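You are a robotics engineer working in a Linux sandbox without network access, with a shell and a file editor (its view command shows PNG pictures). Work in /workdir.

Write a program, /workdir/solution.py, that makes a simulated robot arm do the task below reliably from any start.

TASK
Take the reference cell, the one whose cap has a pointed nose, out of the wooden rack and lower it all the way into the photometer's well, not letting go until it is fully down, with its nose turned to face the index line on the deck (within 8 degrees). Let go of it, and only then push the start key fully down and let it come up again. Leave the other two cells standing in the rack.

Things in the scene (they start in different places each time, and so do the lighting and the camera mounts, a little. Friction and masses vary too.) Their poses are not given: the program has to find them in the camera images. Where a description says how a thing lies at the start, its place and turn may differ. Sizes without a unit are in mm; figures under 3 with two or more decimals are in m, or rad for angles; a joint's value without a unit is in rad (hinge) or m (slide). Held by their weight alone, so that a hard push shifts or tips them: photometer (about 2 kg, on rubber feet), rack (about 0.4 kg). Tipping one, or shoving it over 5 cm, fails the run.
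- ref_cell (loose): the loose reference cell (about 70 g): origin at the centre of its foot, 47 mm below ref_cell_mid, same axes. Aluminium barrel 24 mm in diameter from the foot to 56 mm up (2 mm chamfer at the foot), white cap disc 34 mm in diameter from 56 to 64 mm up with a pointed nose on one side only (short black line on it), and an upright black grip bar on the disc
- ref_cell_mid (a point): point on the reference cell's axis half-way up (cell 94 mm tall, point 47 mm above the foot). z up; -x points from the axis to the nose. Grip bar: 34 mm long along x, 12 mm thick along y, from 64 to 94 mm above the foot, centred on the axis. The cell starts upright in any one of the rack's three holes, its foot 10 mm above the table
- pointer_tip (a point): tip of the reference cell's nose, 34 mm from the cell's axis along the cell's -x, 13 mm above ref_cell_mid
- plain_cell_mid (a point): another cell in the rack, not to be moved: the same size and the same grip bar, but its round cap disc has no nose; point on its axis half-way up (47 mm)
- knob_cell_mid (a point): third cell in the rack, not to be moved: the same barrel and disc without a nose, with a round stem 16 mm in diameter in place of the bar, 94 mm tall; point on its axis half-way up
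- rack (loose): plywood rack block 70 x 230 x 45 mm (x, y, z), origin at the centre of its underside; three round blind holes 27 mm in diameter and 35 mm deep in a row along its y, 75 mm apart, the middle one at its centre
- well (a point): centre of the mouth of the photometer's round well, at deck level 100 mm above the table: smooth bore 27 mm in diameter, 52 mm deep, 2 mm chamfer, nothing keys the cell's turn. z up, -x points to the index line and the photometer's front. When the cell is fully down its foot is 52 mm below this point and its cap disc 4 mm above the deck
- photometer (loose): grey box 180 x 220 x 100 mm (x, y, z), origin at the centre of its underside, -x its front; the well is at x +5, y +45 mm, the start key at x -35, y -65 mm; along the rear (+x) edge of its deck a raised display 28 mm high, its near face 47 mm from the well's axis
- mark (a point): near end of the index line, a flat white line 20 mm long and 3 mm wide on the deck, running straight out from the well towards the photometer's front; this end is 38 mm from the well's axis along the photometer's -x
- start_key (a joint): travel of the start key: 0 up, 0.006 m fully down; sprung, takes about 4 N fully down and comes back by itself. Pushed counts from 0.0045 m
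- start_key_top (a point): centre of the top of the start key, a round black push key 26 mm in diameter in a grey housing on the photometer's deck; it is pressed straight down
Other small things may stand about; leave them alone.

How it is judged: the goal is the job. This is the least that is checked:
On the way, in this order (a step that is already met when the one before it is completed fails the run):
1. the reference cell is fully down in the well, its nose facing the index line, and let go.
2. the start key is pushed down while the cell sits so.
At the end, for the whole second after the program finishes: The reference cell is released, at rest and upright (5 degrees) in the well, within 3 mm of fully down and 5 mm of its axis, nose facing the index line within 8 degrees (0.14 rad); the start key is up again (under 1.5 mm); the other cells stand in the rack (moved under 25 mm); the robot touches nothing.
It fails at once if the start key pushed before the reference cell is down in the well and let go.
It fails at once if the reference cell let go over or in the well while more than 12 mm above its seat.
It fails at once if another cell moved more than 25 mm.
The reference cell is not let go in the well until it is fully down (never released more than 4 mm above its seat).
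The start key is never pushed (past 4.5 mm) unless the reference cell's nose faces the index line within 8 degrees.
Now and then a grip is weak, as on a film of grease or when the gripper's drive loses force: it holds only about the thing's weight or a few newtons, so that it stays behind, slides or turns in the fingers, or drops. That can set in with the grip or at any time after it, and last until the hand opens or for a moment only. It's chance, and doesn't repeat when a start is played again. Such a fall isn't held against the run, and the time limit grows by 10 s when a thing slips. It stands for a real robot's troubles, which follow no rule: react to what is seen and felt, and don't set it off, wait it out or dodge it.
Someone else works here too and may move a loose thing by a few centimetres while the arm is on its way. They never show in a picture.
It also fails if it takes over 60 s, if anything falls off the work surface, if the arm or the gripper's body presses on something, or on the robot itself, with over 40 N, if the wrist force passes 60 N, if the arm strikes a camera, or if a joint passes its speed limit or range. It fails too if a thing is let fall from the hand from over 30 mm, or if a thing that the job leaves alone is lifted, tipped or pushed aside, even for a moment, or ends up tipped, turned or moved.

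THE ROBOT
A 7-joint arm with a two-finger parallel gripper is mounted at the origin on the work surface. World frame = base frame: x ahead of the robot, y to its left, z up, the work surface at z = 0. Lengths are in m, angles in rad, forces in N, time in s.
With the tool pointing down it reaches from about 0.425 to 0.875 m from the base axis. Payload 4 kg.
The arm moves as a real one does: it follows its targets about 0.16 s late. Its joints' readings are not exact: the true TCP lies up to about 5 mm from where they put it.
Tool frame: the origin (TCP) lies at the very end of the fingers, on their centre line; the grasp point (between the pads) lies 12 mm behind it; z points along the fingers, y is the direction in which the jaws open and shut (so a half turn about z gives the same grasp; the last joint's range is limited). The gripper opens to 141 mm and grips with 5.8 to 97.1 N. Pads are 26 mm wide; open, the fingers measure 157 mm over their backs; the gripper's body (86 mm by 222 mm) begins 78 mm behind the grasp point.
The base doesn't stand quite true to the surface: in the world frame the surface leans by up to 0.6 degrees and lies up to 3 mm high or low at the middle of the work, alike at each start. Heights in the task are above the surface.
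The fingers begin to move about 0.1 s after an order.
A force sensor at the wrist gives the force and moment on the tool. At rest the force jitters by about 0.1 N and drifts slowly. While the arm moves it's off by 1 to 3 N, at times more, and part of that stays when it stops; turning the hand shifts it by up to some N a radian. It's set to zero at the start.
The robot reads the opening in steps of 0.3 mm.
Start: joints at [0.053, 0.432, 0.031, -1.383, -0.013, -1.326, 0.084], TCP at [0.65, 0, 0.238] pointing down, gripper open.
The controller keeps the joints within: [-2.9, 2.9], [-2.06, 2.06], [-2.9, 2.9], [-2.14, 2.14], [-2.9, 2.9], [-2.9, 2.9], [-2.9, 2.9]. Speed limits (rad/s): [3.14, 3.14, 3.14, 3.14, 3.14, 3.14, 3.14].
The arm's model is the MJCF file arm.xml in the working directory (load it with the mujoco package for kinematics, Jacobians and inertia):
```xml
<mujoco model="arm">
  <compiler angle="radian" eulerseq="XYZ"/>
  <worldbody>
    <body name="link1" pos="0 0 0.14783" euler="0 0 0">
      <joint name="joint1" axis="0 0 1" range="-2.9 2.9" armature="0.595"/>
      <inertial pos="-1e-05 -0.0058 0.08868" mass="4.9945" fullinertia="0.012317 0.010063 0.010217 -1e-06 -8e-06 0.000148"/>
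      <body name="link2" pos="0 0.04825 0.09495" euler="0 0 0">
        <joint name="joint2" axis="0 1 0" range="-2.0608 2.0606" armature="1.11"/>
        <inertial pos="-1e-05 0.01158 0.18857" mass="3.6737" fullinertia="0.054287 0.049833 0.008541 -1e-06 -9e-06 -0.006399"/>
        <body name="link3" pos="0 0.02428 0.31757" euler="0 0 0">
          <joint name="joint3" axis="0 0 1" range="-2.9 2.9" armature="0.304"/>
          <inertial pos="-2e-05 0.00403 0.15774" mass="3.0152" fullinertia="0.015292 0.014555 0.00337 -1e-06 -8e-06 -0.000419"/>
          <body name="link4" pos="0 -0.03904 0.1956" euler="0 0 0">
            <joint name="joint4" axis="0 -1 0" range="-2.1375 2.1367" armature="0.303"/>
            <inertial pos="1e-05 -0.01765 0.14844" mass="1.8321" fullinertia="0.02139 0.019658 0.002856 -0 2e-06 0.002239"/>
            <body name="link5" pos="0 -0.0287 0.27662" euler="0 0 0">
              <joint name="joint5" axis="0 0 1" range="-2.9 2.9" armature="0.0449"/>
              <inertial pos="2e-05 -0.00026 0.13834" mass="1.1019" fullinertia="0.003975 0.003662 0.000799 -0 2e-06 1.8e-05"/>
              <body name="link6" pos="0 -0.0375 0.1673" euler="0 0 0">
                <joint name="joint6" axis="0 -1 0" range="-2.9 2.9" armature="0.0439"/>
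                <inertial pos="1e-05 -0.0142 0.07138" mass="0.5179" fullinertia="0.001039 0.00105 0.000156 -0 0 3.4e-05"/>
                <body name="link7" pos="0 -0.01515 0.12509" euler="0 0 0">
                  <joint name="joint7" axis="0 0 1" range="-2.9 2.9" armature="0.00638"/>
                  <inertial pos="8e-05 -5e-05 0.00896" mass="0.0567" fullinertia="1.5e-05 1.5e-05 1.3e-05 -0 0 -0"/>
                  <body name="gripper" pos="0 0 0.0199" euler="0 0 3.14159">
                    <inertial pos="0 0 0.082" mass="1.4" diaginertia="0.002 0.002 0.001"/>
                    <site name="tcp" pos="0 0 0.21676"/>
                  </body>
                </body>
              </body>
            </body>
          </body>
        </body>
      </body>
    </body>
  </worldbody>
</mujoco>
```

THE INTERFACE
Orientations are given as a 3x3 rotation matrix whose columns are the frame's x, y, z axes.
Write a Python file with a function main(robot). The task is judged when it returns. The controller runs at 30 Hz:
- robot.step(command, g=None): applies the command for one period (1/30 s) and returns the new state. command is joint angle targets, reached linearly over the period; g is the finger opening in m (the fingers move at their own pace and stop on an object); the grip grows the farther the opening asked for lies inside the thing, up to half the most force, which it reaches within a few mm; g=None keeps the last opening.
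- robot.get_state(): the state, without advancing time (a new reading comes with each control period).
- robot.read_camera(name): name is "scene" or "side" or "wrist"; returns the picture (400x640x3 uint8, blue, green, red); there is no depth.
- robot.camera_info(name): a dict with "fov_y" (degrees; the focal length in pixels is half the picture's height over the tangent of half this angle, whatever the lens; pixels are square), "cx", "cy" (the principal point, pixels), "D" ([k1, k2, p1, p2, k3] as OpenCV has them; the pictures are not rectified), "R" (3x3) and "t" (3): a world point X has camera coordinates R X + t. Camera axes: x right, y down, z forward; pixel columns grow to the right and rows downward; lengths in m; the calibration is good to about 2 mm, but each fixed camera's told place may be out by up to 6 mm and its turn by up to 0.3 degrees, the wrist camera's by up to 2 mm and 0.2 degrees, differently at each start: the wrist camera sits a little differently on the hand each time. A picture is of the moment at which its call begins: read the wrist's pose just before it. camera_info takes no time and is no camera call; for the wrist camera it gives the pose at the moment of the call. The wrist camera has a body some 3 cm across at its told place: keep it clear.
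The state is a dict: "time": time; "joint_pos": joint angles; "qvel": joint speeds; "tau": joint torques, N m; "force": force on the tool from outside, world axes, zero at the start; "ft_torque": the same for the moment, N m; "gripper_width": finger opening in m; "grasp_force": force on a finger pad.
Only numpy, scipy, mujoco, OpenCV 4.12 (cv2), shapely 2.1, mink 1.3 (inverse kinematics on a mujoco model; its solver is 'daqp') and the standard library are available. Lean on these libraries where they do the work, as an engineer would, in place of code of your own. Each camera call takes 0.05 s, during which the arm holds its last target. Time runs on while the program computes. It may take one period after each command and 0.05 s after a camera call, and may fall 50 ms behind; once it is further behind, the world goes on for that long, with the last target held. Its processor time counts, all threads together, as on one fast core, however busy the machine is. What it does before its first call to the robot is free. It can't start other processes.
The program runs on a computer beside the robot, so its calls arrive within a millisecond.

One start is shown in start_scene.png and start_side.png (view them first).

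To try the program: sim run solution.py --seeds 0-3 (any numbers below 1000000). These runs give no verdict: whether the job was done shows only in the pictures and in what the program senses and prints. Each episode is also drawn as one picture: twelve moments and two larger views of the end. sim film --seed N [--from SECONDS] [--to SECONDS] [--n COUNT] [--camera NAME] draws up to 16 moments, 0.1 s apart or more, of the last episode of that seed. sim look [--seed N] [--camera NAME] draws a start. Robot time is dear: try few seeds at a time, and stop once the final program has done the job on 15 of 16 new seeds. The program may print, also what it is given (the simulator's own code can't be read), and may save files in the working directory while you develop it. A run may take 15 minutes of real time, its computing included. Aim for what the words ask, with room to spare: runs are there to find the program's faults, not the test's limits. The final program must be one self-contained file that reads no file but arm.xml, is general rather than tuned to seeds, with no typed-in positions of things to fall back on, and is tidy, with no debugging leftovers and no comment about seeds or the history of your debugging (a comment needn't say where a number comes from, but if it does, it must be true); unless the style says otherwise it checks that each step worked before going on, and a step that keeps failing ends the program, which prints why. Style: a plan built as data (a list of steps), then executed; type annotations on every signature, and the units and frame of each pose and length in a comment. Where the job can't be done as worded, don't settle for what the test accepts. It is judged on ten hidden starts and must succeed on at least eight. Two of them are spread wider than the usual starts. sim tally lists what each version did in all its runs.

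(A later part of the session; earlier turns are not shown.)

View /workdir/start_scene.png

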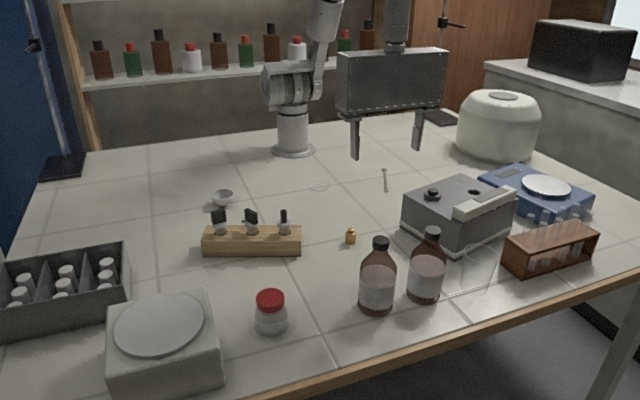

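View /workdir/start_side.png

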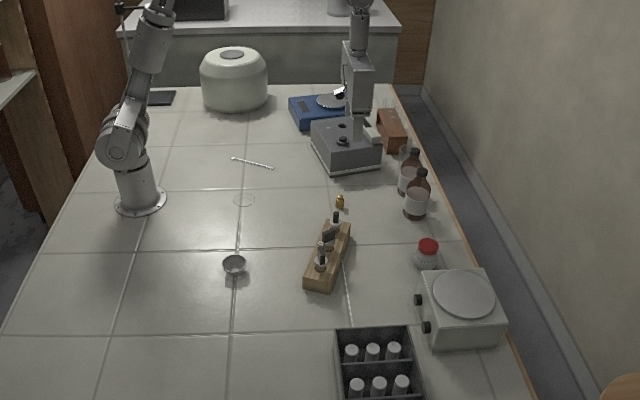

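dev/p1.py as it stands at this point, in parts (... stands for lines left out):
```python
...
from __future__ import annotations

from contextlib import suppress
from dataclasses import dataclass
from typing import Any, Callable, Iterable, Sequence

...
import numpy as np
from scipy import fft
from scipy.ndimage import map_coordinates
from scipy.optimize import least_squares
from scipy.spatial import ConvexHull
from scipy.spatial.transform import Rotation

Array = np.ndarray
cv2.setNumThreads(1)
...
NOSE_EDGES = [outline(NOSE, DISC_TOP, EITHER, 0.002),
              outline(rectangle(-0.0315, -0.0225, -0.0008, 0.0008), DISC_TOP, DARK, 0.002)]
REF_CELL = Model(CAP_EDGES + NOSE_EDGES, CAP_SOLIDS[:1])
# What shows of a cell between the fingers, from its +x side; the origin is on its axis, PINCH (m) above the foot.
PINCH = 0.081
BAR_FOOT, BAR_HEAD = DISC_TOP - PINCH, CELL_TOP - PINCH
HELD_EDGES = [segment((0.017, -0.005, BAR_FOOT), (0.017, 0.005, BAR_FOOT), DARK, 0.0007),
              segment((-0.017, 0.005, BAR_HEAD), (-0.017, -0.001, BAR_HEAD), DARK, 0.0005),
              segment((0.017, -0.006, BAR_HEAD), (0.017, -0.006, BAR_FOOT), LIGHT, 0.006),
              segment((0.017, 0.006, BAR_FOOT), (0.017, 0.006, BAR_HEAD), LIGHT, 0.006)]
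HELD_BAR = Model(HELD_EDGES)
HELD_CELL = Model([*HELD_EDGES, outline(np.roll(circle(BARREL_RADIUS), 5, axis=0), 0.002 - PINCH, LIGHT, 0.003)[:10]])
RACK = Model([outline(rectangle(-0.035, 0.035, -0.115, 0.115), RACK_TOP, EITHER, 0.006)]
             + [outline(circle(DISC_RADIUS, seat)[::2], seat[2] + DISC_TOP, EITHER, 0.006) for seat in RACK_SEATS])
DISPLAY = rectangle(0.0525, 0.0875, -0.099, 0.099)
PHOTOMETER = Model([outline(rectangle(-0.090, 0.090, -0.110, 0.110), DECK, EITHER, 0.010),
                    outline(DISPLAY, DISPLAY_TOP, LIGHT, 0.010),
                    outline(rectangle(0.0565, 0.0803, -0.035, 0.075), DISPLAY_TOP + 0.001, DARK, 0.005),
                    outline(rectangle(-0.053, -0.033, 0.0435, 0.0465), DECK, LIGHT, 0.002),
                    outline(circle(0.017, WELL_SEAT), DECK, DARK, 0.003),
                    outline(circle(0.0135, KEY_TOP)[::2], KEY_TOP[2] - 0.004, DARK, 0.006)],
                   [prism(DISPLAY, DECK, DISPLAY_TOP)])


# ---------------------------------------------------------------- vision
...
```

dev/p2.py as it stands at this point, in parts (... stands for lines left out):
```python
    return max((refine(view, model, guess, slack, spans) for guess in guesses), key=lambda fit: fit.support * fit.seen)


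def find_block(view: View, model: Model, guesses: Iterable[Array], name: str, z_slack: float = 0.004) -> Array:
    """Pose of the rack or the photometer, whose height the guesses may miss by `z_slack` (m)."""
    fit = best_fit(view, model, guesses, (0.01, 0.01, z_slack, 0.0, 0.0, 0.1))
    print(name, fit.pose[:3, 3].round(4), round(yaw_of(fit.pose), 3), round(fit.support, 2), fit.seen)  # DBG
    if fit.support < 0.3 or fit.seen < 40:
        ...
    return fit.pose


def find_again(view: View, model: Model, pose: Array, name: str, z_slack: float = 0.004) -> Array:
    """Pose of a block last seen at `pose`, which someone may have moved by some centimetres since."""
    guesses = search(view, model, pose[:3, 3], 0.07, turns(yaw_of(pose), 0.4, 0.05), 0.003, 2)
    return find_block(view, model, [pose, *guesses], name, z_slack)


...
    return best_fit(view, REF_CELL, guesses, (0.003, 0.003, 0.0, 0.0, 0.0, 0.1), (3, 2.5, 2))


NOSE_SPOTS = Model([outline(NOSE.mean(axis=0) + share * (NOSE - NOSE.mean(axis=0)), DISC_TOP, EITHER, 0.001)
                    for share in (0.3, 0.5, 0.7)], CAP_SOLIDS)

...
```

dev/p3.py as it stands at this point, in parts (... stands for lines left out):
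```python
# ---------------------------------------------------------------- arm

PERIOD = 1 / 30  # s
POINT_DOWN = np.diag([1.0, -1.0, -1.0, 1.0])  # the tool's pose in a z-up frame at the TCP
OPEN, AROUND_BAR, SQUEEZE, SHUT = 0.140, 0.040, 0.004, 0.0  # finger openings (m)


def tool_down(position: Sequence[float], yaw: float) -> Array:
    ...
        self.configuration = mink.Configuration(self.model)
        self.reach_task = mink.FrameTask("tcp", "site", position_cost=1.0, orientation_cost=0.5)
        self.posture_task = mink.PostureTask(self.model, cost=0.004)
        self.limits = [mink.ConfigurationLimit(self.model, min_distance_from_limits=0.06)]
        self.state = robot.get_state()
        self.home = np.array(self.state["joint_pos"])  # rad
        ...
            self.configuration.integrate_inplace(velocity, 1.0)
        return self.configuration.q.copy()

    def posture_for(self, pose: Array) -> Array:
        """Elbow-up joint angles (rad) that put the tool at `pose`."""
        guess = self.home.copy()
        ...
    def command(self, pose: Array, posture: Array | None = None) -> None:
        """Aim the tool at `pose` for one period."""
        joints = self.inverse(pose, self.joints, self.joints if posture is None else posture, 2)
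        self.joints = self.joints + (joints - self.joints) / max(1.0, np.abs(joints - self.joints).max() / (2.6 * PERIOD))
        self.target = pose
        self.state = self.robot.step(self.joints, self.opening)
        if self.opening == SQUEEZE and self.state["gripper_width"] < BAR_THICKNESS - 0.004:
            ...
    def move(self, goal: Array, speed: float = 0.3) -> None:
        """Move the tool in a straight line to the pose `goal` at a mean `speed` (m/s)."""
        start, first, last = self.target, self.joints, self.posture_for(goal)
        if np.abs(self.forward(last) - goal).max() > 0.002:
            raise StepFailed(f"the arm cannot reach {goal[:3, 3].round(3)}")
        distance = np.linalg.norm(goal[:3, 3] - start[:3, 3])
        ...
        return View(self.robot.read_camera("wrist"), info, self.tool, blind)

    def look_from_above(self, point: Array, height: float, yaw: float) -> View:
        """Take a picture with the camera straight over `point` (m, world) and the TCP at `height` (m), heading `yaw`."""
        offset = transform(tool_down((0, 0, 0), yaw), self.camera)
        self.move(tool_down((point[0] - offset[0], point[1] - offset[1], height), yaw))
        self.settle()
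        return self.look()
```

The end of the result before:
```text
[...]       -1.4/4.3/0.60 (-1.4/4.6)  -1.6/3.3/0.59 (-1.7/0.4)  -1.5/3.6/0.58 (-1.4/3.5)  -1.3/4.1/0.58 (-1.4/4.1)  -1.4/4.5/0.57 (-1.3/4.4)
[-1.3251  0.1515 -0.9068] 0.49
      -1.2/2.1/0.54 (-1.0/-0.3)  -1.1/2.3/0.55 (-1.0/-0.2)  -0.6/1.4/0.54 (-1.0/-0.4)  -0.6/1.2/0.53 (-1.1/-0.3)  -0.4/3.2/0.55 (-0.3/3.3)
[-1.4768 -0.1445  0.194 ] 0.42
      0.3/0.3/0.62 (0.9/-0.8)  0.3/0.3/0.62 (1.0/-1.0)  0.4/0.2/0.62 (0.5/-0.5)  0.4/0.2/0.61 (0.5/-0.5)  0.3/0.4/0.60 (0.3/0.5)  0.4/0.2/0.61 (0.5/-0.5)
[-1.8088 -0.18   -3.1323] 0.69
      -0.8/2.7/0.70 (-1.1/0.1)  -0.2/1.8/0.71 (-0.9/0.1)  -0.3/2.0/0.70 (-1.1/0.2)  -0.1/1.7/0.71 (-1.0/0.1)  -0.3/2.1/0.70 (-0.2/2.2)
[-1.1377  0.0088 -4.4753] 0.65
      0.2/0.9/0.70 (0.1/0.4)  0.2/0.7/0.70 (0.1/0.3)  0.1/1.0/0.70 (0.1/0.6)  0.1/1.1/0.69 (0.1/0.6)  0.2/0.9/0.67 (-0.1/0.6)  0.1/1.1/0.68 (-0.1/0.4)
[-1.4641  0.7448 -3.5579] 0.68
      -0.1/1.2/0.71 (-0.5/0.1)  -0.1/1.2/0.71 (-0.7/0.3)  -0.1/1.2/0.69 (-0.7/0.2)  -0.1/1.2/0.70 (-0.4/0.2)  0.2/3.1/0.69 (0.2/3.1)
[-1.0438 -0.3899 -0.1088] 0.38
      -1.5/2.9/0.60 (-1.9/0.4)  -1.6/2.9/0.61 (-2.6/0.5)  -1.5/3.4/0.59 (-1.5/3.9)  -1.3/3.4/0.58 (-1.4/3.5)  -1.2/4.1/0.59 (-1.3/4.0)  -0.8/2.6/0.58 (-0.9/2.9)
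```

```bash
cd /workdir/dev; cat > t2.py <<'E'
from u import *
import full as S,sys
for f in sorted(glob.glob('d/r16[36]*')):
    pics,log=pickle.load(open(f,'rb'));ref=None;out=[]
    for k in [k for k in pics if abs(k['s']['gripper_width']-.012)<.002][:7]:
        v=mk(S,k,True)
        g=v.tool@S.POINT_DOWN@S.pose_at((0,0,S.PINCH-.069))
        P,n,e,w=S.match_edges(v,S.HELD_CELL,g,6);r=((e-v.project(S.transform(g,P)))*n).sum(1)
        out.append(' '.join(f"{np.median(r[m]):5.1f}({w[m].mean():.1f})" if m.any() else '   -   ' for m in ((P[:,0]>.0169)&(np.abs(P[:,1])<.005),P[:,0]<0,P[:,2]<-.07)))
    print(*out,sep=' | ')
E
python t2.py
```

```text
 -0.7(1.0)  -0.3(0.9)  -1.5(0.1) |  -0.7(1.0)  -1.2(1.0)   1.9(0.6) |  -1.5(1.0)  -1.2(1.0)   0.4(1.0) |  -1.5(1.0)  -0.5(1.0)  -0.1(1.0) |  -1.5(1.0)  -0.3(1.0)  -6.0(0.0)
  0.2(1.0)  -3.2(0.4)  -6.0(0.0) |   0.2(1.0)  -3.2(0.5)  -0.4(0.7) |   0.3(1.0)  -3.9(0.8)   0.3(0.9) |   0.3(1.0)  -3.5(0.7)   0.2(1.0) |   0.3(1.0)  -3.3(0.7)  -6.0(0.0)
 -1.8(1.0)  -2.3(0.7)  -6.0(0.0) |  -1.8(1.0)  -2.3(0.6)  -1.9(0.7) |  -1.7(1.0)  -1.9(0.9)  -1.7(0.9) |  -1.7(1.0)  -1.2(0.9)  -0.6(0.2) |  -1.8(1.0)  -1.3(0.9)  -6.0(0.0)

 -2.5(1.0)  -0.3(0.6)   0.3(0.6) |  -2.5(1.0)  -0.2(0.6)  -1.6(0.9) |  -1.8(1.0)  -0.2(0.6)  -1.5(0.9) |  -1.8(1.0)  -0.3(0.6)  -1.5(1.0) |  -2.5(1.0)  -0.2(0.6)  -1.5(1.0) |  -2.5(1.0)  -0.3(0.6)  -6.0(0.0)
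 -1.8(1.0)  -0.2(0.6)   2.0(0.6) |  -1.7(1.0)   0.1(0.5)  -0.8(1.0) |  -1.8(1.0)  -0.2(0.5)  -0.9(1.0) |  -1.8(1.0)   0.5(0.5)  -0.7(0.9) |  -1.7(1.0)   0.5(0.5)  -0.9(1.0) |  -2.8(1.0)   0.5(0.5)  -6.0(0.0)
 -2.8(1.0)   0.5(0.7)  -0.5(0.5) |  -2.7(1.0)   0.5(0.7)  -6.0(0.1) |  -2.8(1.0)   0.5(0.7)  -6.0(0.1) |  -2.8(1.0)   0.5(0.8)  -1.4(1.0) |  -2.8(1.0)   0.5(0.8)  -1.3(1.0) |  -2.8(1.0)   0.5(0.7)  -6.0(0.0) |  -2.8(1.0)   0.5(0.8)  -1.5(1.0)
 -1.7(1.0)  -0.5(0.8)  -1.5(0.6) |  -1.7(1.0)  -1.2(0.8)  -1.1(0.9) |  -1.8(1.0)  -0.5(0.8)  -1.1(0.9) |  -1.7(1.0)  -0.5(0.8)  -1.5(1.0) |  -1.8(1.0)  -0.5(0.8)  -1.5(1.0) |  -1.8(1.0)  -0.5(0.9)  -6.0(0.0)
  0.2(1.0)  -3.3(0.8)  -0.6(0.6) |   0.2(1.0)  -2.2(0.9)  -0.4(1.0) |   0.2(1.0)  -2.2(0.9)  -0.1(0.9) |   0.3(1.0)  -2.3(0.9)  -0.6(0.8) |   0.2(1.0)  -2.5(0.9)  -0.6(0.8) |   0.2(1.0)  -2.4(0.9)  -0.8(0.7) |   0.2(1.0)  -2.5(0.9)  -0.5(1.0)
 -0.8(1.0)  -1.2(1.0)  -0.9(0.5) |  -0.8(1.0)  -1.3(1.0)  -0.4(1.0) |  -0.8(1.0)  -1.2(1.0)  -0.5(1.0) |  -0.8(1.0)  -1.2(1.0)  -0.8(1.0) |  -0.7(1.0)  -1.2(1.0)  -0.9(1.0) |  -1.7(1.0)  -1.3(1.0)  -6.0(0.0)
 -1.8(0.9)  -0.4(0.4)  -1.3(0.3) |  -1.8(1.0)  -0.3(0.6)  -1.9(0.8) |  -1.7(1.0)  -0.3(0.6)  -1.7(0.8) |  -1.8(1.0)  -0.3(0.6)   3.5(0.1) |  -2.1(1.0)  -0.3(0.6)   3.2(0.1) |  -2.5(1.0)  -0.3(0.6)   3.1(0.1) |  -2.1(1.0)   0.1(0.6)  -6.0(0.0)
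```

```bash
cd /workdir/dev; python - <<'E'
s=open('p1.py').read()
a=s.index("# What shows of a cell");b=s.index("RACK = Model")
s=s[:a]+'''# What shows of a cell between the fingers, from its +x side; the origin is on its axis, PINCH (m) above the foot.
# The bar and the foot are drawn a little small, as they appear in the pictures.
PINCH = 0.081
BAR_END, BAR_FOOT, BAR_HEAD = BAR_LENGTH / 2 - 0.0006, DISC_TOP - PINCH, CELL_TOP - PINCH
HELD_EDGES = [segment((BAR_END, -0.005, BAR_FOOT), (BAR_END, 0.005, BAR_FOOT), DARK, 0.0007),
              segment((-BAR_END, 0.005, BAR_HEAD), (-BAR_END, 0.0, BAR_HEAD), DARK, 0.0004),
              segment((BAR_END, -0.006, BAR_HEAD), (BAR_END, -0.006, BAR_FOOT), LIGHT, 0.006),
              segment((BAR_END, 0.006, BAR_FOOT), (BAR_END, 0.006, BAR_HEAD), LIGHT, 0.006)]
FOOT_EDGES = [outline(np.roll(circle(BARREL_RADIUS - 0.0006), 5, axis=0), 0.002 - PINCH, LIGHT, 0.003)[:10]]
HELD_BAR, HELD_CELL = Model(HELD_EDGES), Model(HELD_EDGES + FOOT_EDGES)
# A cell on its side, from above: origin on the surface under its middle, x towards the cap. It rests on foot and disc,
# so its axis rises by LYING_SLOPE (rad); how wide the bar looks depends on how it has rolled.
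LYING_SLOPE = np.arctan2(DISC_RADIUS - BARREL_RADIUS, DISC_BOTTOM)
LYING_FOOT = np.array([-CELL_TOP / 2, 0.0, BARREL_RADIUS])
LYING_CELLS = [Model([outline(rectangle(LYING_FOOT[0] + x0, LYING_FOOT[0] + x1, -half, half), DISC_RADIUS, shade, 0.003)
                      for x0, x1, half, shade in ((0.0, DISC_BOTTOM, BARREL_RADIUS, EITHER),
                                                  (DISC_BOTTOM, DISC_TOP, DISC_RADIUS, LIGHT),
                                                  (DISC_TOP, CELL_TOP, bar_half, DARK))])
               for bar_half in (0.008, 0.011, 0.014, 0.0175)]
'''+s[b:]
open('p1.py','w').write(s)

s=open('p2.py').read()
s=s.replace('''name: str, z_slack: float = 0.004) -> Array:
    """Pose of the rack or the photometer, whose height the guesses may miss by `z_slack` (m)."""
    fit = best_fit(view, model, guesses, (0.01, 0.01, z_slack,''','''name: str) -> Array:
    """Pose of the rack or the photometer, from the best of the rough poses in `guesses`."""
    fit = best_fit(view, model, guesses, (0.01, 0.01, 0.004,''')
s=s.replace(", name: str, z_slack: float = 0.004)",", name: str)").replace("name, z_slack)","name)")
s=s.replace('''NOSE_SPOTS =''','''def find_lying_cell(view: View, spot: Array, reach: float) -> Fit:
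    """The best fit of a cell on its side within `reach` (m) of `spot` (m, world, on the surface under it)."""
    fits = [best_fit(view, model, search(view, model, spot, reach, turns(0.0, np.pi, 0.1), 0.002, 2),
                     (0.004, 0.004, 0.0, 0.0, 0.0, 0.1), (4, 3, 2)) for model in LYING_CELLS]
    return max(fits, key=lambda fit: fit.support * fit.seen)


NOSE_SPOTS =''')
open('p2.py','w').write(s)

s=open('p3.py').read()
s=s.replace("min_distance_from_limits=0.06","min_distance_from_limits=0.03")
a=s.index("    def posture_for");b=s.index("    @property\n    def tool")
s=s[:a]+'''    def posture_for(self, pose: Array) -> Array | None:
        """Elbow-up joint angles (rad) that put the tool at `pose`, or None when it is out of reach."""
        bearing = np.arctan2(pose[1, 3], pose[0, 3])
        wrist = wrap(self.home[6] + bearing - np.arctan2(pose[0, 1], -pose[1, 1]))
        for last_joint in (wrist, wrist - 2 * np.pi * np.sign(wrist)):
            guess = np.r_[self.home[0] + bearing, self.home[1:6], np.clip(last_joint, -2.8, 2.8)]
            joints = self.inverse(pose, guess, guess, 12)
            joints = self.inverse(pose, joints, joints, 3)
            if np.abs(self.forward(joints) - pose).max() < 0.001 and abs(joints[2]) < 1.2:
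                return joints
        return None

'''+s[b:]
s=s.replace("        if np.abs(self.forward(last) - goal).max() > 0.002:","        if last is None:")
s=s.replace('''        self.joints = self.joints + (joints - self.joints) / max(1.0, np.abs(joints - self.joints).max() / (2.6 * PERIOD))
''','''        change = joints - self.joints
        self.joints = self.joints + change / max(1.0, np.abs(change).max() / (TOP_JOINT_SPEED * PERIOD))
''')
s=s.replace("PERIOD = 1 / 30  # s\n","PERIOD = 1 / 30  # s\nTOP_JOINT_SPEED = 2.5  # rad/s\nCRASH_FORCE = 20.0  # N\n").replace("> 25.0","> CRASH_FORCE")
s=s.replace('''        """Take a picture with the camera straight over `point` (m, world) and the TCP at `height` (m), heading `yaw`."""
        offset = transform(tool_down((0, 0, 0), yaw), self.camera)
        self.move(tool_down((point[0] - offset[0], point[1] - offset[1], height), yaw))
''','''        """Take a picture from straight over `point` (m, world), with the tool heading `yaw` (rad).

        The TCP goes to `height` (m), or as much higher as the arm needs to get there.
        """
        offset = transform(tool_down((0, 0, 0), yaw), self.camera)
        pose = tool_down((point[0] - offset[0], point[1] - offset[1], height), yaw)
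        while self.posture_for(pose) is None and pose[2, 3] < height + 0.15:
            pose = raised(pose, 0.03)
        self.move(pose)
''')
open('p3.py','w').write(s)

s=open('p4.py').read()
keep=lambda a,b:s[s.index(a):s.index(b)]
new='''# ---------------------------------------------------------------- the job

HOLD = tool_down((0, 0, 0.069), 0.0)  # the tool's pose in the cell's frame: fingertips 5 mm short of the disc
CARRY_HEIGHT = DISPLAY_TOP + 0.015  # of the cell's foot above the surface (m)
CLEAR_HEIGHT = 0.22  # TCP height (m) at which the empty hand is above everything
WELL_DEPTH = DECK - WELL_SEAT[2]  # m
SPARE_SPOT = np.array([-0.055, 0.020, DECK])  # m, photometer frame: free deck on which to stand a fallen cell
NOSE_TOLERANCE = np.radians(4.0)  # rad
FIRM_GRIP = 15.0  # N on a pad
SURVEY_SPOTS = ((0.60, 0.0), (0.56, -0.15), (0.66, 0.15))  # camera places (m, world) that cover the arm's reach


@dataclass
class Job:
    """The arm, and the latest knowledge of the scene; poses are in the world unless said otherwise."""
    arm: Arm
    rack: Array | None = None
    photometer: Array | None = None
    cell: Array | None = None  # where the reference cell rests, or was lost
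    lying: bool = False  # it is on its side, and `cell` is the pose of a LYING_CELLS model
    seated: bool = False  # it has been seen standing in the well with its nose to the line
    first_grip: Array | None = None  # the held cell's pose in the tool frame when the fingers closed
    grip: Array | None = None  # the same, after any slip since
    overviews: list[View] = field(default_factory=list)  # the first picture of each survey

    @property
    def seat(self) -> Array:
        """The pose that the cell is to end in."""
        return self.photometer @ pose_at(WELL_SEAT)

    def tool_for(self, cell: Array) -> Array:
        """The tool pose that puts the held cell at the pose `cell`."""
        return cell @ np.linalg.inv(self.grip)

    def update_photometer(self, view: View) -> None:
        """Find the photometer afresh."""
        self.photometer = find_again(view, PHOTOMETER, self.photometer, "photometer")

    def ground(self, points: Array, margin: float = 0.0) -> Array:
        """Height (m) of table, rack or photometer under world `points` (m), their outlines grown by `margin` (m)."""
        parts = [(self.rack, (0.0, 0.0), (0.035, 0.115), RACK_TOP),
                 (self.rack, (0.0, 0.0), (DISC_RADIUS, RACK_SEATS[-1, 1] + DISC_RADIUS), RACK_SEATS[0, 2] + CELL_TOP),
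                 (self.photometer, (0.0, 0.0), (0.090, 0.110), DECK),
                 (self.photometer, DISPLAY.mean(axis=0), np.ptp(DISPLAY, axis=0) / 2, DISPLAY_TOP),
                 (self.photometer, KEY_TOP[:2], (0.022, 0.022), KEY_TOP[2])]
        height = np.full(len(points), (self.rack[2, 3] + self.photometer[2, 3]) / 2)
        for pose, centre, half, top in parts:
            over = np.all(np.abs(transform(np.linalg.inv(pose), points)[:, :2] - centre) < np.add(half, margin), axis=1)
            height[over] = np.maximum(height[over], pose[2, 3] + top)
        return height


# ---------------------------------------------------------------- steps: finding things

'''+keep("def survey","def identify_cell").replace('''    job.rack = job.photometer = None
''','''    job.arm.opening = OPEN
    job.arm.rise_to(CLEAR_HEIGHT)
    job.rack = job.photometer = None
''').replace('''        count, _,''','''        if spot == SURVEY_SPOTS[0]:
            job.overviews.append(view)
        count, _,''')+'''def seek_in_rack(job: Job) -> bool:
    """Look down on the rack and pick out the cell that has a nose, if there is one."""
    for _ in range(2):
        aim = job.rack[:3, 3]
        view = job.arm.look_from_above(aim, 0.20, wrap(2 * yaw_of(job.rack)) / 2)
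        job.rack = find_again(view, RACK, job.rack, "rack")
        if np.linalg.norm((job.rack[:3, 3] - aim)[:2]) < 0.012:
            break
    fits = [find_upright_cell(view, foot, 0.003) for foot in transform(job.rack, RACK_SEATS)]
    poses = [fit.pose @ pose_at((0, 0, 0), turn) for fit in fits if fit.support > 0.35 for turn in (0.0, np.pi)]
    evidence = [nose_evidence(view, pose) for pose in poses] + [0.0, 0.0]
    print(np.round(evidence, 2), [round(f.support, 2) for f in fits])  # DBG
    second, first = np.sort(evidence)[-2:]
    if first < 0.55 or first - second < 0.25:
        return False
    job.cell, job.lying = poses[int(np.argmax(evidence))], False
    return True


def seek_in_well(job: Job) -> bool:
    """Look down on the well; if the cell stands in it, note whether its nose faces the index line."""
    view = job.arm.look_from_above(transform(job.seat, [0.025, 0.0, 0.0]), 0.23, yaw_of(job.seat))
    job.update_photometer(view)
    fit = find_upright_cell(view, job.seat[:3, 3], 0.003)
    error = np.linalg.inv(job.seat) @ fit.pose
    print('in well', (error[:3, 3] * 1000).round(1), np.degrees(yaw_of(error)).round(1), round(fit.support, 2))  # DBG
    if fit.support < 0.45:
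        return False
    job.cell, job.lying, job.seated = fit.pose, False, abs(yaw_of(error)) < NOSE_TOLERANCE
    return True


def seek_near(job: Job, spot: Array) -> bool:
    """Look down on `spot` (m, world) for the cell, standing or lying on the table or the deck."""
    view = job.arm.look_from_above(spot + [0.02, 0.0, 0.0], CLEAR_HEIGHT, 0.0)
    nearby = spot + np.c_[circle(0.03), np.zeros(32)]
    options = []
    for level in np.unique(job.ground(nearby)):
        if min(abs(level - job.photometer[2, 3] - height) for height in (0.0, DECK)) < 0.005:
            ground = np.append(spot[:2], level)
            options += [(find_upright_cell(view, ground, 0.035), False), (find_lying_cell(view, ground, 0.05), True)]
    print('near', spot.round(3), [(f.pose[:3, 3].round(3).tolist(), round(yaw_of(f.pose), 2), round(f.support, 2), lying) for f, lying in options])  # DBG
    options = [(fit, lying) for fit, lying in options
               if fit.support > 0.45 and abs(job.ground(fit.pose[None, :3, 3])[0] - fit.pose[2, 3]) < 0.005]
    if not options:
        return False
    fit, job.lying = max(options, key=lambda option: option[0].support)
    job.cell = fit.pose
    return True


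def darkened_spots(job: Job) -> list[Array]:
    """Places (m, world) on the table or the deck that are darker than in the first survey, as a black bar makes them."""
    first, latest = job.overviews[0], job.overviews[-1]
    darker = cv2.morphologyEx((latest.grey < 0.75 * first.grey) * latest.clear, cv2.MORPH_OPEN, np.ones((5, 5)))
    spots = []
    for pixel in cv2.connectedComponentsWithStats(darker)[3][1:]:
        spot = latest.on_plane(pixel, DECK + DISC_RADIUS)
        spots.append(spot if job.ground(spot[None])[0] > DECK - 0.01 else latest.on_plane(pixel, DISC_RADIUS))
    return spots


def locate_cell(job: Job) -> None:
    """Find the reference cell: in the rack at first, and after a loss in the places nearest to where it was lost."""
    job.seated = False
    if job.cell is None:
        places = [seek_in_rack]
    else:
        def distance(point: Array) -> float:
            return float(np.linalg.norm((point - job.cell[:3, 3])[:2]))
        # A cell that is lost over a hole most likely sits in it, so holes count as 3 cm nearer.
        ranked = [(min(map(distance, transform(job.rack, RACK_SEATS))) - 0.03, seek_in_rack),
                  (distance(job.seat[:3, 3]) - 0.03, seek_in_well)]
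        ranked += [(distance(spot), partial(seek_near, spot=spot)) for spot in darkened_spots(job)]
        places = [seek for _, seek in sorted(ranked, key=lambda entry: entry[0])[:5]]
    if not any(seek(job) for seek in places):
        raise StepFailed("the reference cell is not to be seen")


# ---------------------------------------------------------------- steps: righting a fallen cell

AROUND_BARREL = 0.048  # finger opening (m)
# Points (m, tool frame) on the parted fingers, and on the hand's body and the camera.
FINGER_POINTS = np.array(list(product((-0.013, 0.013), (-0.034, -0.024, 0.024, 0.034), np.linspace(-0.09, 0.0, 7))))
BODY_POINTS = np.array(list(product((-0.043, 0.0, 0.043), np.linspace(-0.111, 0.111, 12), (-0.09, -0.13, -0.18)))
                       + list(product((0.10,), (-0.035, 0.0), (-0.18, -0.21))))


def hand_fits(job: Job, pose: Array) -> bool:
    """Whether the hand can come straight down to the tool pose `pose` without touching anything known."""
    for points, margin, gap in ((FINGER_POINTS, 0.003, -0.003), (BODY_POINTS, 0.010, 0.006)):
        points = transform(pose, points)
        if np.any(points[:, 2] < job.ground(points, margin) + gap):
            return False
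    return all(job.arm.posture_for(raised(pose, height)) is not None for height in (0.0, CLEAR_HEIGHT - pose[2, 3]))


def righting_poses(job: Job) -> tuple[Array, Array]:
    """Tool poses for taking the lying cell by its barrel, and for standing it on the deck with that grip."""
    cell = nudged(job.cell, np.r_[LYING_FOOT, 0.0, np.pi / 2 - LYING_SLOPE, 0.0])  # z along the axis, x downwards
    for slant, flip in product(np.radians([55.0, 62.0, 70.0]), (0.0, np.pi)):  # slant: from the cell's axis to the tool's
        hold = nudged(pose_at((0, 0, 0.024)), np.r_[0, 0, 0, 0, -slant, 0]) @ tool_down((0, 0, -0.006), flip)
        stands = [job.photometer @ pose_at(SPARE_SPOT, turn) @ hold for turn in turns(0.0, np.pi, np.pi / 6)]
        if hand_fits(job, cell @ hold) and (stands := [pose for pose in stands if hand_fits(job, pose)]):
            pick = job.arm.posture_for(cell @ hold)
            return cell @ hold, min(stands, key=lambda pose: np.abs(job.arm.posture_for(pose) - pick).max())
    raise StepFailed("the cell lies where the hand cannot get at it")


def right_cell(job: Job) -> None:
    """Take the lying cell by its barrel, turn it upright and stand it on the deck."""
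    arm = job.arm
    pick, stand = righting_poses(job)
    arm.opening = AROUND_BARREL
    arm.move(raised(pick, CLEAR_HEIGHT - pick[2, 3]))
    arm.move(raised(pick, 0.040))
    arm.settle()
    trace = arm.feel_down(pick, lambda left: 0.025, 3.0)
    arm.stop()
    if trace[-1, 0] > pick[2, 3] + 0.005:
        raise CellLost("the fingers met something on the way down")
    arm.set_fingers(SQUEEZE)
    if abs(arm.state["gripper_width"] - 2 * BARREL_RADIUS) > 0.003:
        arm.set_fingers(AROUND_BARREL)
        raise CellLost("the fingers did not close on the barrel")
    arm.rise_to(CLEAR_HEIGHT)
    arm.move(raised(stand, CLEAR_HEIGHT - stand[2, 3]))
    arm.move(raised(stand, 0.015))
    arm.settle()
    arm.feel_down(raised(stand, -0.012), lambda left: 0.015, 3.0)
    arm.stop()
    arm.set_fingers(0.070)
    arm.move(arm.target @ pose_at((0, 0, -0.07)))
    arm.rise_to(CLEAR_HEIGHT + 0.02)
    if not seek_near(job, transform(job.photometer, SPARE_SPOT)) or job.lying:
        raise CellLost("the cell did not stay standing")


# ---------------------------------------------------------------- steps: from the rack to the well

def follow_cell(job: Job) -> float:
    """Find the standing cell afresh from just above it; returns how far (m) it has moved."""
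    view = job.arm.look()
    guesses = search(view, REF_CELL, job.cell[:3, 3], 0.006, turns(yaw_of(job.cell), 0.2, 0.05), 0.001, 1)
    fit = best_fit(view, REF_CELL, [job.cell, *guesses], (0.003, 0.003, 0.0, 0.0, 0.0, 0.1), (4, 3, 2, 2))
    print('cell', ((fit.pose - job.cell)[:3, 3] * 1000).round(1), round(yaw_of(job.cell), 3), round(yaw_of(fit.pose), 3), round(fit.support, 2), fit.seen)  # DBG
    if fit.support < 0.36:
        raise CellLost("the cell is not where it was last seen")
    moved, job.cell = np.linalg.norm(fit.pose[:3, 3] - job.cell[:3, 3]), fit.pose
    return float(moved)


'''+keep("def approach_cell","def grasp_cell")+'''def grasp_cell(job: Job) -> None:
    """Lower the fingers round the bar, close them, and note how the cell sits between them."""
    arm = job.arm
    arm.move(raised(job.cell @ HOLD, 0.034))
    trace = arm.feel_down(job.cell @ HOLD, lambda left: 0.025 if left > 0.022 else 0.05, 4.0)
    if trace[-1, 0] > (job.cell @ HOLD)[2, 3] + 0.004:
        arm.stop()
        raise StepFailed("the fingers met something on the way down")
    if follow_cell(job) > 0.004:
        raise StepFailed("the cell has moved")
    arm.set_fingers(SQUEEZE)
    width, force = arm.state["gripper_width"], arm.state["grasp_force"]
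    if abs(width - BAR_THICKNESS) > 0.002 or force < FIRM_GRIP:
        arm.set_fingers(AROUND_BAR)
        raise StepFailed(f"the grip is poor: {width * 1000:.0f} mm wide, {force:.0f} N")
    view = arm.look(between_fingers=True)
    along, _, below = transform(np.linalg.inv(view.tool), job.cell[:3, 3])
    pinch = view.tool @ pose_at((along, 0.0, below - PINCH)) @ POINT_DOWN  # the pads square and centre the bar
    fit = refine(view, HELD_BAR, pinch, (0.0004, 0.001, 0.0005, 0.0, 0.0, 0.0), (4, 3, 2, 2))
    job.first_grip = job.grip = np.linalg.inv(view.tool) @ fit.pose @ pose_at((0, 0, -PINCH))
    print('grip', width, round(force, 1), arm.force.round(1), round(along * 1000, 1), round(below * 1000, 1), (job.grip[:3, 3] * 1000).round(1), round(fit.support, 2))  # DBG


def has_slipped(job: Job, over_well: bool) -> bool:
    """Look between the fingers and update the held cell's pose in the hand.

    A slide shows on the bar. A swing shows on the foot, which stands out only against the dark of the well.
    """
    view = job.arm.look(between_fingers=True)
    model, swings = (HELD_CELL, (0.0, -0.06, 0.06, -0.12, 0.12, -0.18, 0.18)) if over_well else (HELD_BAR, (0.0,))
    slack, spans = (0.0, 0.0, 0.005, 0.0, 0.03 * over_well, 0.0), (4, 3, 2)
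    fit = refine(view, model, view.tool @ job.grip @ pose_at((0, 0, PINCH)), slack, spans)
    if fit.support < 0.6:
        start = view.tool @ (job.first_grip if over_well else job.grip) @ pose_at((0, 0, PINCH))
        guesses = [nudged(start, np.r_[0, 0, slide, 0, swing, 0])
                   for slide, swing in product(np.arange(0.005, -0.021, -0.005), swings)]
        other = best_fit(view, model, guesses, slack, spans)
        fit = other if other.support > fit.support + 0.15 else fit
    grip = np.linalg.inv(view.tool) @ fit.pose @ pose_at((0, 0, -PINCH))
    slipped = np.abs((grip - job.first_grip)[:3, 3]).max() > 0.003
    print('  held', round(job.arm.state["time"], 1), ((grip - job.first_grip)[:3, 3] * 1000).round(1), np.degrees(grip[0, 2]).round(1), round(fit.support, 2), round(job.arm.state["grasp_force"], 1), 'SLIP' * int(slipped))  # DBG
    job.grip = grip if slipped else job.first_grip
    return bool(slipped)


def lift_cell(job: Job) -> None:
    """Raise the cell straight up to carrying height; if it slips in the fingers, put it back to grip it anew."""
    arm = job.arm
    arm.rise_to(arm.target[2, 3] + job.photometer[2, 3] + CARRY_HEIGHT - job.cell[2, 3])
    arm.hold(0.1)
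    if has_slipped(job, over_well=False) or arm.state["grasp_force"] < FIRM_GRIP:
        arm.move(raised(job.tool_for(job.cell), WELL_DEPTH + 0.008))
        arm.settle()
        arm.feel_down(raised(job.tool_for(job.cell), -0.003), lambda left: 0.025, 4.0)
        arm.stop()
        arm.set_fingers(AROUND_BAR)
        raise StepFailed("the grip is weak")


def carry_cell(job: Job) -> None:
    """Bring the cell over the well, turned as it is to end."""
    arm = job.arm
    arm.move(job.tool_for(raised(job.seat, CARRY_HEIGHT - WELL_SEAT[2])))
    arm.settle()
    has_slipped(job, over_well=False)
    job.update_photometer(arm.look())


def align_cell(job: Job) -> None:
    """Line the cell's foot up just above the well's mouth, following the photometer if it is moved."""
    arm = job.arm
    for _ in range(5):
        goal = job.tool_for(raised(job.seat, WELL_DEPTH + 0.010))
        arm.move(goal)
        arm.settle()
        before = job.seat[:2, 3]
        job.update_photometer(arm.look())
        if np.linalg.norm(job.seat[:2, 3] - before) < 0.004:
            has_slipped(job, over_well=True)
            if np.linalg.norm((goal @ job.grip - job.seat)[:2, 3]) < 0.002:
                return
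    raise StepFailed("the cell does not come into line with the well")


def lower_cell(job: Job) -> None:
    """Lower the cell until it is felt to stand on the bottom of the well."""
    arm = job.arm
    beyond, firm = 0.010, 4.0  # m past the seat, as the cell may slide in the fingers; N that count as contact
    trace = arm.feel_down(raised(job.tool_for(job.seat), -beyond),
                          lambda left: 0.035 if 0.008 < left - beyond < WELL_DEPTH - 0.006 else 0.015, firm)
    arm.stop()
    print('seat', trace[-1], (arm.tool @ job.grip)[2, 3] - job.seat[2, 3], arm.force.round(1))  # DBG
    has_slipped(job, over_well=False)
    short = (arm.tool @ job.grip)[2, 3] - job.seat[2, 3]
    if short > 0.004 or trace[-1, 1] < firm:
        arm.move(raised(arm.target, WELL_DEPTH + 0.012 - short))
        raise StepFailed(f"the cell did not come to stand on its seat ({short * 1000:.0f} mm above it)")


'''+keep("def release_cell","def check_cell")+'''def check_cell(job: Job) -> None:
    """The cell must be seen standing in the well with its nose to the index line."""
    if not seek_in_well(job):
        raise CellLost("the cell is not in the well")
    if not job.seated:
        raise StepFailed("the nose does not face the index line")


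'''+keep("def push_key","# ---------------------------------------------------------------- the plan").replace("    arm.move(raised(job.photometer @ key, 0.040))\n","")+'''# ---------------------------------------------------------------- the plan

@dataclass(frozen=True)
class Step:
    """One action of the plan, the action to go back to when its check fails, and when it is needed."""
    action: Callable[[Job], None]
    retry_from: Callable[[Job], None]
    needed: Callable[[Job], bool] = lambda job: True


def unseated(job: Job) -> bool:
    """Whether the cell still has to be put in the well."""
    return not job.seated


PLAN = [
    Step(survey, retry_from=survey),
    Step(locate_cell, retry_from=survey),
    Step(right_cell, retry_from=survey, needed=lambda job: job.lying),
    Step(approach_cell, retry_from=survey, needed=unseated),
    Step(grasp_cell, retry_from=approach_cell, needed=unseated),
    Step(lift_cell, retry_from=approach_cell, needed=unseated),
    Step(carry_cell, retry_from=carry_cell, needed=unseated),
    Step(align_cell, retry_from=carry_cell, needed=unseated),
    Step(lower_cell, retry_from=align_cell, needed=unseated),
    Step(release_cell, retry_from=release_cell, needed=unseated),
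    Step(check_cell, retry_from=approach_cell, needed=unseated),
    Step(push_key, retry_from=check_cell),
    Step(check_cell, retry_from=approach_cell),
]
MOST_FAILURES = 4  # of any one step


def main(robot: Any) -> None:
    """Carry out the plan, going back where a step fails and giving up where one keeps failing."""
    job = Job(Arm(robot))
    actions = [step.action for step in PLAN]
    failures = [0] * len(PLAN)
    index = 0
    while index < len(PLAN):
        step = PLAN[index]
        try:
            if step.needed(job):
                step.action(job)
            index += 1
        except StepFailed as failure:
            print(f"{job.arm.state['time']:.1f} s, {step.action.__name__}: {failure}")
            failures[index] += 1
            if failures[index] == MOST_FAILURES:
                print(f"Giving up: {step.action.__name__} keeps failing.")
                return
            if isinstance(failure, CellLost):
                job.cell = pose_at(job.arm.tool[:3, 3])
            index = actions.index(survey if isinstance(failure, CellLost) else step.retry_from)
    print(f"Done after {job.arm.state['time']:.1f} s.")
'''
new=new.replace('''    Step(push_key, retry_from=check_cell),''','''    Step(push_key, retry_from=push_key),''')
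open('p4.py','w').write(new)
s=open('p1.py').read()
s=s.replace("from dataclasses import dataclass","from dataclasses import dataclass, field\nfrom functools import partial\nfrom itertools import product").replace("from scipy.optimize import least_squares\n","").replace("from scipy.spatial.transform import Rotation\n","")
open('p1.py','w').write(s)
E
sh b.sh; cd ..; sim run dev/run.py --seeds 3,5,9,11-15 | grep -v drawn
```

```text
seed 3: ran (22.09 s, 0.49 s of it while the program computed)
  peaks (forces smoothed over 0.04 s; joint_speed as a share of its limit): {'wrist_N': 11.82, 'joint_speed': 0.59}; upsets: ['photometer was moved 25 mm at 8.3 s']
  printed:
    rack [ 0.5836 -0.2559 -0.0025] -0.038 0.41 148
    photometer [ 0.64    0.1716 -0.0021] 0.224 0.83 176
    rack [ 0.5835 -0.2608 -0.0051] -0.045 0.49 148
    [0.94 0.03 0.   0.24 0.   0.  ] [0.32, 0.79, 0.47]
    cell [0.1 0.9 0. ] 0.807 0.801 0.56 113
    cell [ 0.  -0.3  0. ] 0.801 0.792 0.48 102
    grip 0.011655 48.5 [0.2 0.3 0.5] -0.1 69.1 [-0.8  0.  68.9] 0.59
      held 7.3 [ 0.   0.  -0.1] -0.0 0.6 48.5 
      held 9.3 [ 0.  -0.  -0.1] -0.0 0.59 48.5 
    photometer [ 0.6281  0.1913 -0.0036] 0.227 0.76 205
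    photometer [ 0.6281  0.191  -0.0037] 0.225 0.78 189
      held 10.1 [ 0.5  0.  -0.1] -0.3 0.7 48.5 
    seat [0.11513397 4.43891179] 0.0019918586040506697 [-0.3  0.4  4.2]
      held 13.1 [-0.  -0.  -0.1] -0.0 0.62 48.5 
    photometer [ 0.6277  0.1917 -0.0041] 0.222 0.69 222
    in well [-0.  -0.6  0. ] -0.8 0.82
    photometer [ 0.6276  0.1913 -0.003 ] 0.22 0.69 205
    photometer [ 0.6275  0.1912 -0.0028] 0.22 0.67 192
    key 6.2 7.3 [0.11197778 7.38666328]
    photometer [ 0.6277  0.1918 -0.0039] 0.222 0.68 223
    in well [-0.1 -0.7  0. ] -1.0 0.8
    Done after 20.6 s.
    dev/d/r17023_21277_0.pkl
seed 5: ran (22.6 s, 0.5 s of it while the program computed)
  peaks (forces smoothed over 0.04 s; joint_speed as a share of its limit): {'wrist_N': 13.94, 'joint_speed': 0.65}
  printed:
    rack [ 0.45   -0.1859  0.0014] 0.006 0.42 148
    photometer [ 0.6408  0.1956 -0.0026] -0.126 0.84 173
    rack [ 0.4452 -0.1913 -0.0068] -0.01 0.58 148
    [0.94 0.05 0.07 0.06 0.   0.  ] [0.84, 0.57, 0.31]
    cell [-1.6 -2.5  0. ] -0.918 -0.925 0.61 111
    cell [-0.4 -0.2  0. ] -0.925 -0.924 0.56 102
    grip 0.011655 48.5 [ 0.3 -0.1  0.1] -0.2 69.0 [ 0.   0.3 69.1] 0.51
      held 7.7 [-0.  0.  0.] -0.0 0.56 48.5 
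      held 9.9 [-0.  -0.  -0.8] 0.0 0.6 48.5 
    photometer [ 0.6407  0.1943 -0.0053] -0.126 0.8 200
    photometer [ 0.6406  0.1942 -0.0057] -0.128 0.75 192
      held 10.7 [ 0.1 -0.  -0.8] -0.1 0.63 48.5 
    seat [0.11250327 5.59826449] 0.0011101211683216053 [0.1 0.4 6.6]
      held 13.9 [-0.   0.  -0.8] -0.0 0.68 48.5 
    photometer [ 0.6403  0.1947 -0.0057] -0.129 0.69 223
    in well [-0.4 -0.8  0. ] -0.8 0.76
    photometer [ 0.6402  0.1945 -0.0046] -0.131 0.76 213
    photometer [ 0.6402  0.1944 -0.0045] -0.133 0.7 192
    key 6.4 5.4 [0.11209559 8.51857123]
    photometer [ 0.6404  0.1946 -0.006 ] -0.13 0.7 224
    in well [-0.5 -0.4  0. ] -0.7 0.86
    Done after 21.1 s.
    dev/d/r17023_21278_960.pkl
seed 9: ran (23.37 s, 0.19 s of it while the program computed)
  peaks (forces smoothed over 0.04 s; joint_speed as a share of its limit): {'wrist_N': 14.24, 'joint_speed': 0.7}; upsets: ['photometer was moved 22 mm at 10.5 s']
  printed:
    rack [ 0.4492 -0.2841 -0.0062] 0.209 0.4 147
    photometer [ 0.6102  0.1906 -0.0018] 0.167 0.71 220
    rack [ 0.4481 -0.2835 -0.0063] 0.198 0.48 148
    [0.   0.   0.88 0.   0.   0.  ] [0.25, 0.55, 0.52]
    cell [-2.2 -0.7  0. ] -1.281 -1.272 0.59 109
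    cell [-0.3  0.2  0. ] -1.272 -1.285 0.57 102
    grip 0.011655 48.5 [-0.3 -0.5 -0.5] -0.3 69.0 [-0.3  0.2 68.9] 0.44
      held 8.0 [-0.   0.   1.6] 0.0 0.4 48.5 
      held 10.0 [-0.  0.  0.] 0.0 0.58 48.5 
    photometer [ 0.6106  0.1895 -0.0034] 0.17 0.8 200
    photometer [ 0.5914  0.1785 -0.0036] 0.17 0.6 162
    photometer [ 0.5914  0.1785 -0.0037] 0.17 0.76 191
      held 11.4 [-0.1  0.  -0.1] 0.0 0.64 48.5 
    seat [0.11267917 5.01196229] -0.0005958691206931072 [-1.2 -0.1  5.1]
      held 14.6 [ 0.  0. -0.] 0.0 0.61 48.5 
    photometer [ 0.5912  0.1792 -0.0037] 0.165 0.61 222
    in well [ 0.1 -1.1  0. ] 0.1 0.78
    photometer [ 0.5908  0.1788 -0.0031] 0.166 0.66 211
    photometer [ 0.5906  0.1787 -0.0027] 0.164 0.61 192
    key 6.5 7.1 [0.11216191 7.87443206]
    photometer [ 0.5913  0.1791 -0.0038] 0.166 0.61 224
    in well [-0.  -1.1  0. ] 0.1 0.81
    Done after 22.0 s.
    dev/d/r17024_21281_440.pkl
seed 11: ran (22.25 s, 0.42 s of it while the program computed)
  peaks (forces smoothed over 0.04 s; joint_speed as a share of its limit): {'wrist_N': 17.27, 'joint_speed': 0.37}
  printed:
    rack [ 0.472  -0.2986  0.0009] -0.613 0.44 148
    photometer [ 4.258e-01  2.586e-01 -1.000e-04] -0.279 0.84 213
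    rack [ 0.4681 -0.3042 -0.0069] -0.616 0.46 148
    [0.06 0.05 0.   0.03 0.94 0.   0.   0.  ] [0.36, 0.63, 0.68]
    cell [ 0.4 -0.2  0. ] -0.602 -0.578 0.6 111
    cell [-0.1 -0.1  0. ] -0.578 -0.582 0.53 102
    grip 0.011655 48.4 [-0.2  0.3 -0.3] -0.1 69.0 [-0.2 -0.2 69.1] 0.55
      held 7.4 [ 0.  -0.   0.7] -0.0 0.52 48.4 
      held 9.5 [ 0.   0.  -0.3] 0.0 0.62 48.4 
    photometer [ 0.4251  0.2598 -0.0033] -0.279 0.84 200
    photometer [ 0.4251  0.2597 -0.0035] -0.279 0.77 191
      held 10.4 [-0.5  0.  -0.1] 0.3 0.65 48.4 
    seat [0.11389523 6.90772525] 0.0002549062510770264 [-1.4 -0.3 10.5]
      held 13.6 [ 0.   0.  -0.5] 0.0 0.59 48.4 
    photometer [ 0.4246  0.2602 -0.0037] -0.282 0.72 223
    in well [-0.2 -1.   0. ] 0.0 0.87
    photometer [ 0.4247  0.2602 -0.0031] -0.284 0.75 214
    photometer [ 0.4248  0.2602 -0.0031] -0.284 0.72 192
    key 6.1 5.1 [0.11380107 7.8865157 ]
    photometer [ 0.4246  0.2602 -0.0034] -0.284 0.7 223
    in well [-0.3 -1.3  0. ] -0.8 0.76
    Done after 20.8 s.
    dev/d/r17023_21280_823.pkl
seed 12: ran (21.97 s, 0.51 s of it while the program computed)
  peaks (forces smoothed over 0.04 s; joint_speed as a share of its limit): {'wrist_N': 15.44, 'joint_speed': 0.38}
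  printed:
    rack [ 0.6014 -0.2335 -0.003 ] -0.117 0.54 148
    photometer [ 0.5564  0.1261 -0.0014] -0.189 0.8 248
    rack [ 0.6009 -0.2354 -0.0057] -0.119 0.65 148
    [0.94 0.   0.   0.   0.   0.  ] [0.81, 0.73, 0.33]
    cell [-0.1 -0.6  0. ] 0.013 0.017 0.65 110
    cell [-0.8 -0.3  0. ] 0.017 0.013 0.56 102
    grip 0.011655 48.5 [-0.3 -0.3  0.6] -0.9 69.1 [-0.5  0.1 69.5] 0.64
      held 7.3 [0.  0.  0.9] -0.0 0.68 48.5 
      held 9.2 [0.  0.  0.3] 0.0 0.61 48.5 
    photometer [ 0.5568  0.1244 -0.0031] -0.191 0.78 200
    photometer [ 0.5565  0.1242 -0.0034] -0.19 0.76 192
      held 10.0 [ 0.4 -0.   0.4] -0.3 0.67 48.5 
    seat [0.11498336 6.53116159] 0.0008617289711894127 [-1.   0.7  8.5]
      held 13.2 [ 0.  -0.   0.4] 0.0 0.64 48.5 
    photometer [ 0.5563  0.1248 -0.0032] -0.192 0.69 223
    in well [0.4 0.3 0. ] -0.3 0.87
    photometer [ 0.5561  0.1244 -0.0019] -0.194 0.71 212
    photometer [ 0.5561  0.1244 -0.0019] -0.195 0.72 192
    key 6.3 7.8 [0.11230266 9.13500391]
    photometer [ 0.5564  0.1247 -0.0035] -0.192 0.66 224
    in well [0.3 0.2 0. ] -0.2 0.89
    Done after 20.4 s.
    dev/d/r17045_24105_594.pkl
seed 13: ran (23.05 s, 0.48 s of it while the program computed)
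  peaks (forces smoothed over 0.04 s; joint_speed as a share of its limit): {'wrist_N': 15.09, 'joint_speed': 0.68}; upsets: ['photometer was moved 32 mm at 9.0 s']
  printed:
    rack [ 0.4966 -0.32    0.    ] -0.488 0.4 148
    photometer [5.571e-01 2.466e-01 4.000e-04] -0.143 0.82 248
    rack [ 0.4928 -0.3252 -0.0049] -0.482 0.58 148
    [0.94 0.02 0.   0.   0.   0.  ] [0.31, 0.82, 0.51]
    cell [1.5 1.4 0. ] 0.58 0.586 0.61 113
    cell [-0.  -0.1  0. ] 0.586 0.577 0.51 102
    grip 0.011655 48.3 [ 0.3 -0.1 -0.8] -0.2 69.0 [-0.8 -0.  68.7] 0.51
      held 7.6 [ 0. -0. -0.] -0.0 0.52 48.3 
      held 9.9 [ 0. -0. -0.] 0.0 0.55 48.3 
    photometer [ 0.5398  0.2193 -0.0028] -0.141 0.7 192
    photometer [ 0.5397  0.2193 -0.0025] -0.141 0.78 191
      held 11.2 [ 0.4  0.  -0.1] -0.3 0.56 48.3 
    seat [0.11586244 4.70974802] 0.0016375455191086144 [-1.  -0.2  5.8]
      held 14.3 [ 0.  -0.  -0.2] -0.0 0.51 48.3 
    photometer [ 0.5393  0.2197 -0.0027] -0.143 0.67 223
    in well [ 0.5 -0.9  0. ] -0.4 0.86
    photometer [ 0.5392  0.2196 -0.002 ] -0.145 0.69 212
    photometer [ 0.5391  0.2195 -0.0018] -0.146 0.68 192
    key 6.4 7.4 [0.11282716 8.77704818]
    photometer [ 0.5393  0.2197 -0.0028] -0.143 0.66 224
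    in well [ 0.5 -0.8  0. ] -0.1 0.91
    Done after 21.6 s.
    dev/d/r17046_24149_120.pkl
seed 14: ran (22.55 s, 0.38 s of it while the program computed)
  peaks (forces smoothed over 0.04 s; joint_speed as a share of its limit): {'wrist_N': 12.5, 'joint_speed': 0.7}
  printed:
    rack [ 0.5163 -0.2429 -0.0067] 0.123 0.4 148
    photometer [ 0.6914  0.099  -0.0033] 0.222 0.79 116
    rack [ 0.5154 -0.244  -0.0061] 0.121 0.53 148
    [0.94 0.32 0.   0.   0.   0.   0.   0.  ] [0.82, 0.35, 0.45]
    cell [-0.8 -0.6  0. ] -1.369 -1.365 0.58 111
    cell [-0.2 -0.2  0. ] -1.365 -1.368 0.54 102
    grip 0.011655 48.5 [-0.4 -0.1 -0. ] 0.1 69.1 [ 0.5 -0.1 69.3] 0.46
      held 7.8 [ 0.  -0.   0.4] -0.0 0.49 48.5 
      held 9.8 [0.  0.  0.1] -0.0 0.54 48.5 
    photometer [ 0.6911  0.0967 -0.0051] 0.218 0.84 200
    photometer [ 0.691   0.0965 -0.0051] 0.218 0.74 191
      held 10.6 [-0.6 -0.   0.3] 0.4 0.61 48.5 
    seat [0.11353175 4.77054362] 0.0012705616120764762 [-0.2  0.   3.2]
      held 13.7 [-0.  -0.   0.4] -0.0 0.53 48.5 
    photometer [ 0.6909  0.097  -0.005 ] 0.216 0.67 223
    in well [-0.8 -0.9  0. ] -0.3 0.74
    photometer [ 0.6904  0.0966 -0.0038] 0.216 0.69 197
    photometer [ 0.6903  0.0965 -0.0038] 0.214 0.69 192
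    key 6.5 7.1 [0.11105398 8.40151716]
    photometer [ 0.6908  0.0971 -0.0053] 0.216 0.69 224
    in well [-0.9 -1.1  0. ] -0.5 0.7
    Done after 21.1 s.
    dev/d/r17046_24152_663.pkl
seed 15: ran (22.56 s, 0.39 s of it while the program computed)
  peaks (forces smoothed over 0.04 s; joint_speed as a share of its limit): {'wrist_N': 14.89, 'joint_speed': 0.72}
  printed:
    rack [ 0.641  -0.1655 -0.0056] 0.01 0.59 148
    photometer [ 0.5749  0.1363 -0.0013] -0.271 0.78 248
    rack [ 0.6411 -0.1668 -0.0054] 0.011 0.66 148
    [0.89 0.04 0.   0.   0.17 0.02 0.   0.  ] [0.65, 0.36, 0.55]
    cell [-2.1 -0.8  0. ] 1.18 1.175 0.64 109
    cell [ 0.1 -0.3  0. ] 1.175 1.176 0.57 102
    grip 0.011655 48.4 [-0.5  0.  -0.3] -0.3 69.1 [-0.4 -0.2 69. ] 0.7
      held 7.7 [ 0.   0.  -0.3] -0.0 0.72 48.4 
      held 9.8 [-0.  -0.  -0.2] 0.0 0.69 48.4 
    photometer [ 0.5763  0.1345 -0.0028] -0.271 0.84 200
    photometer [ 0.5764  0.1344 -0.0032] -0.271 0.78 192
      held 10.6 [ 0.5 -0.  -0.4] -0.3 0.65 48.4 
    seat [0.11482741 7.04110952] 0.0009281271779938288 [-1.4 -0.6  8.7]
      held 13.8 [-0.   0.  -0.3] -0.0 0.69 48.4 
    photometer [ 0.5759  0.135  -0.0031] -0.275 0.7 223
    in well [0.5 0.7 0. ] -0.1 0.76
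    photometer [ 0.576   0.1346 -0.0019] -0.275 0.74 212
    photometer [ 0.5762  0.1346 -0.0024] -0.278 0.67 192
    key 6.3 7.3 [0.11230056 8.57744137]
    photometer [ 0.576   0.1348 -0.0036] -0.273 0.68 224
    in well [0.4 0.6 0. ] -0.3 0.82
    Done after 21.2 s.
    dev/d/r17049_24155_746.pkl
8 run
```

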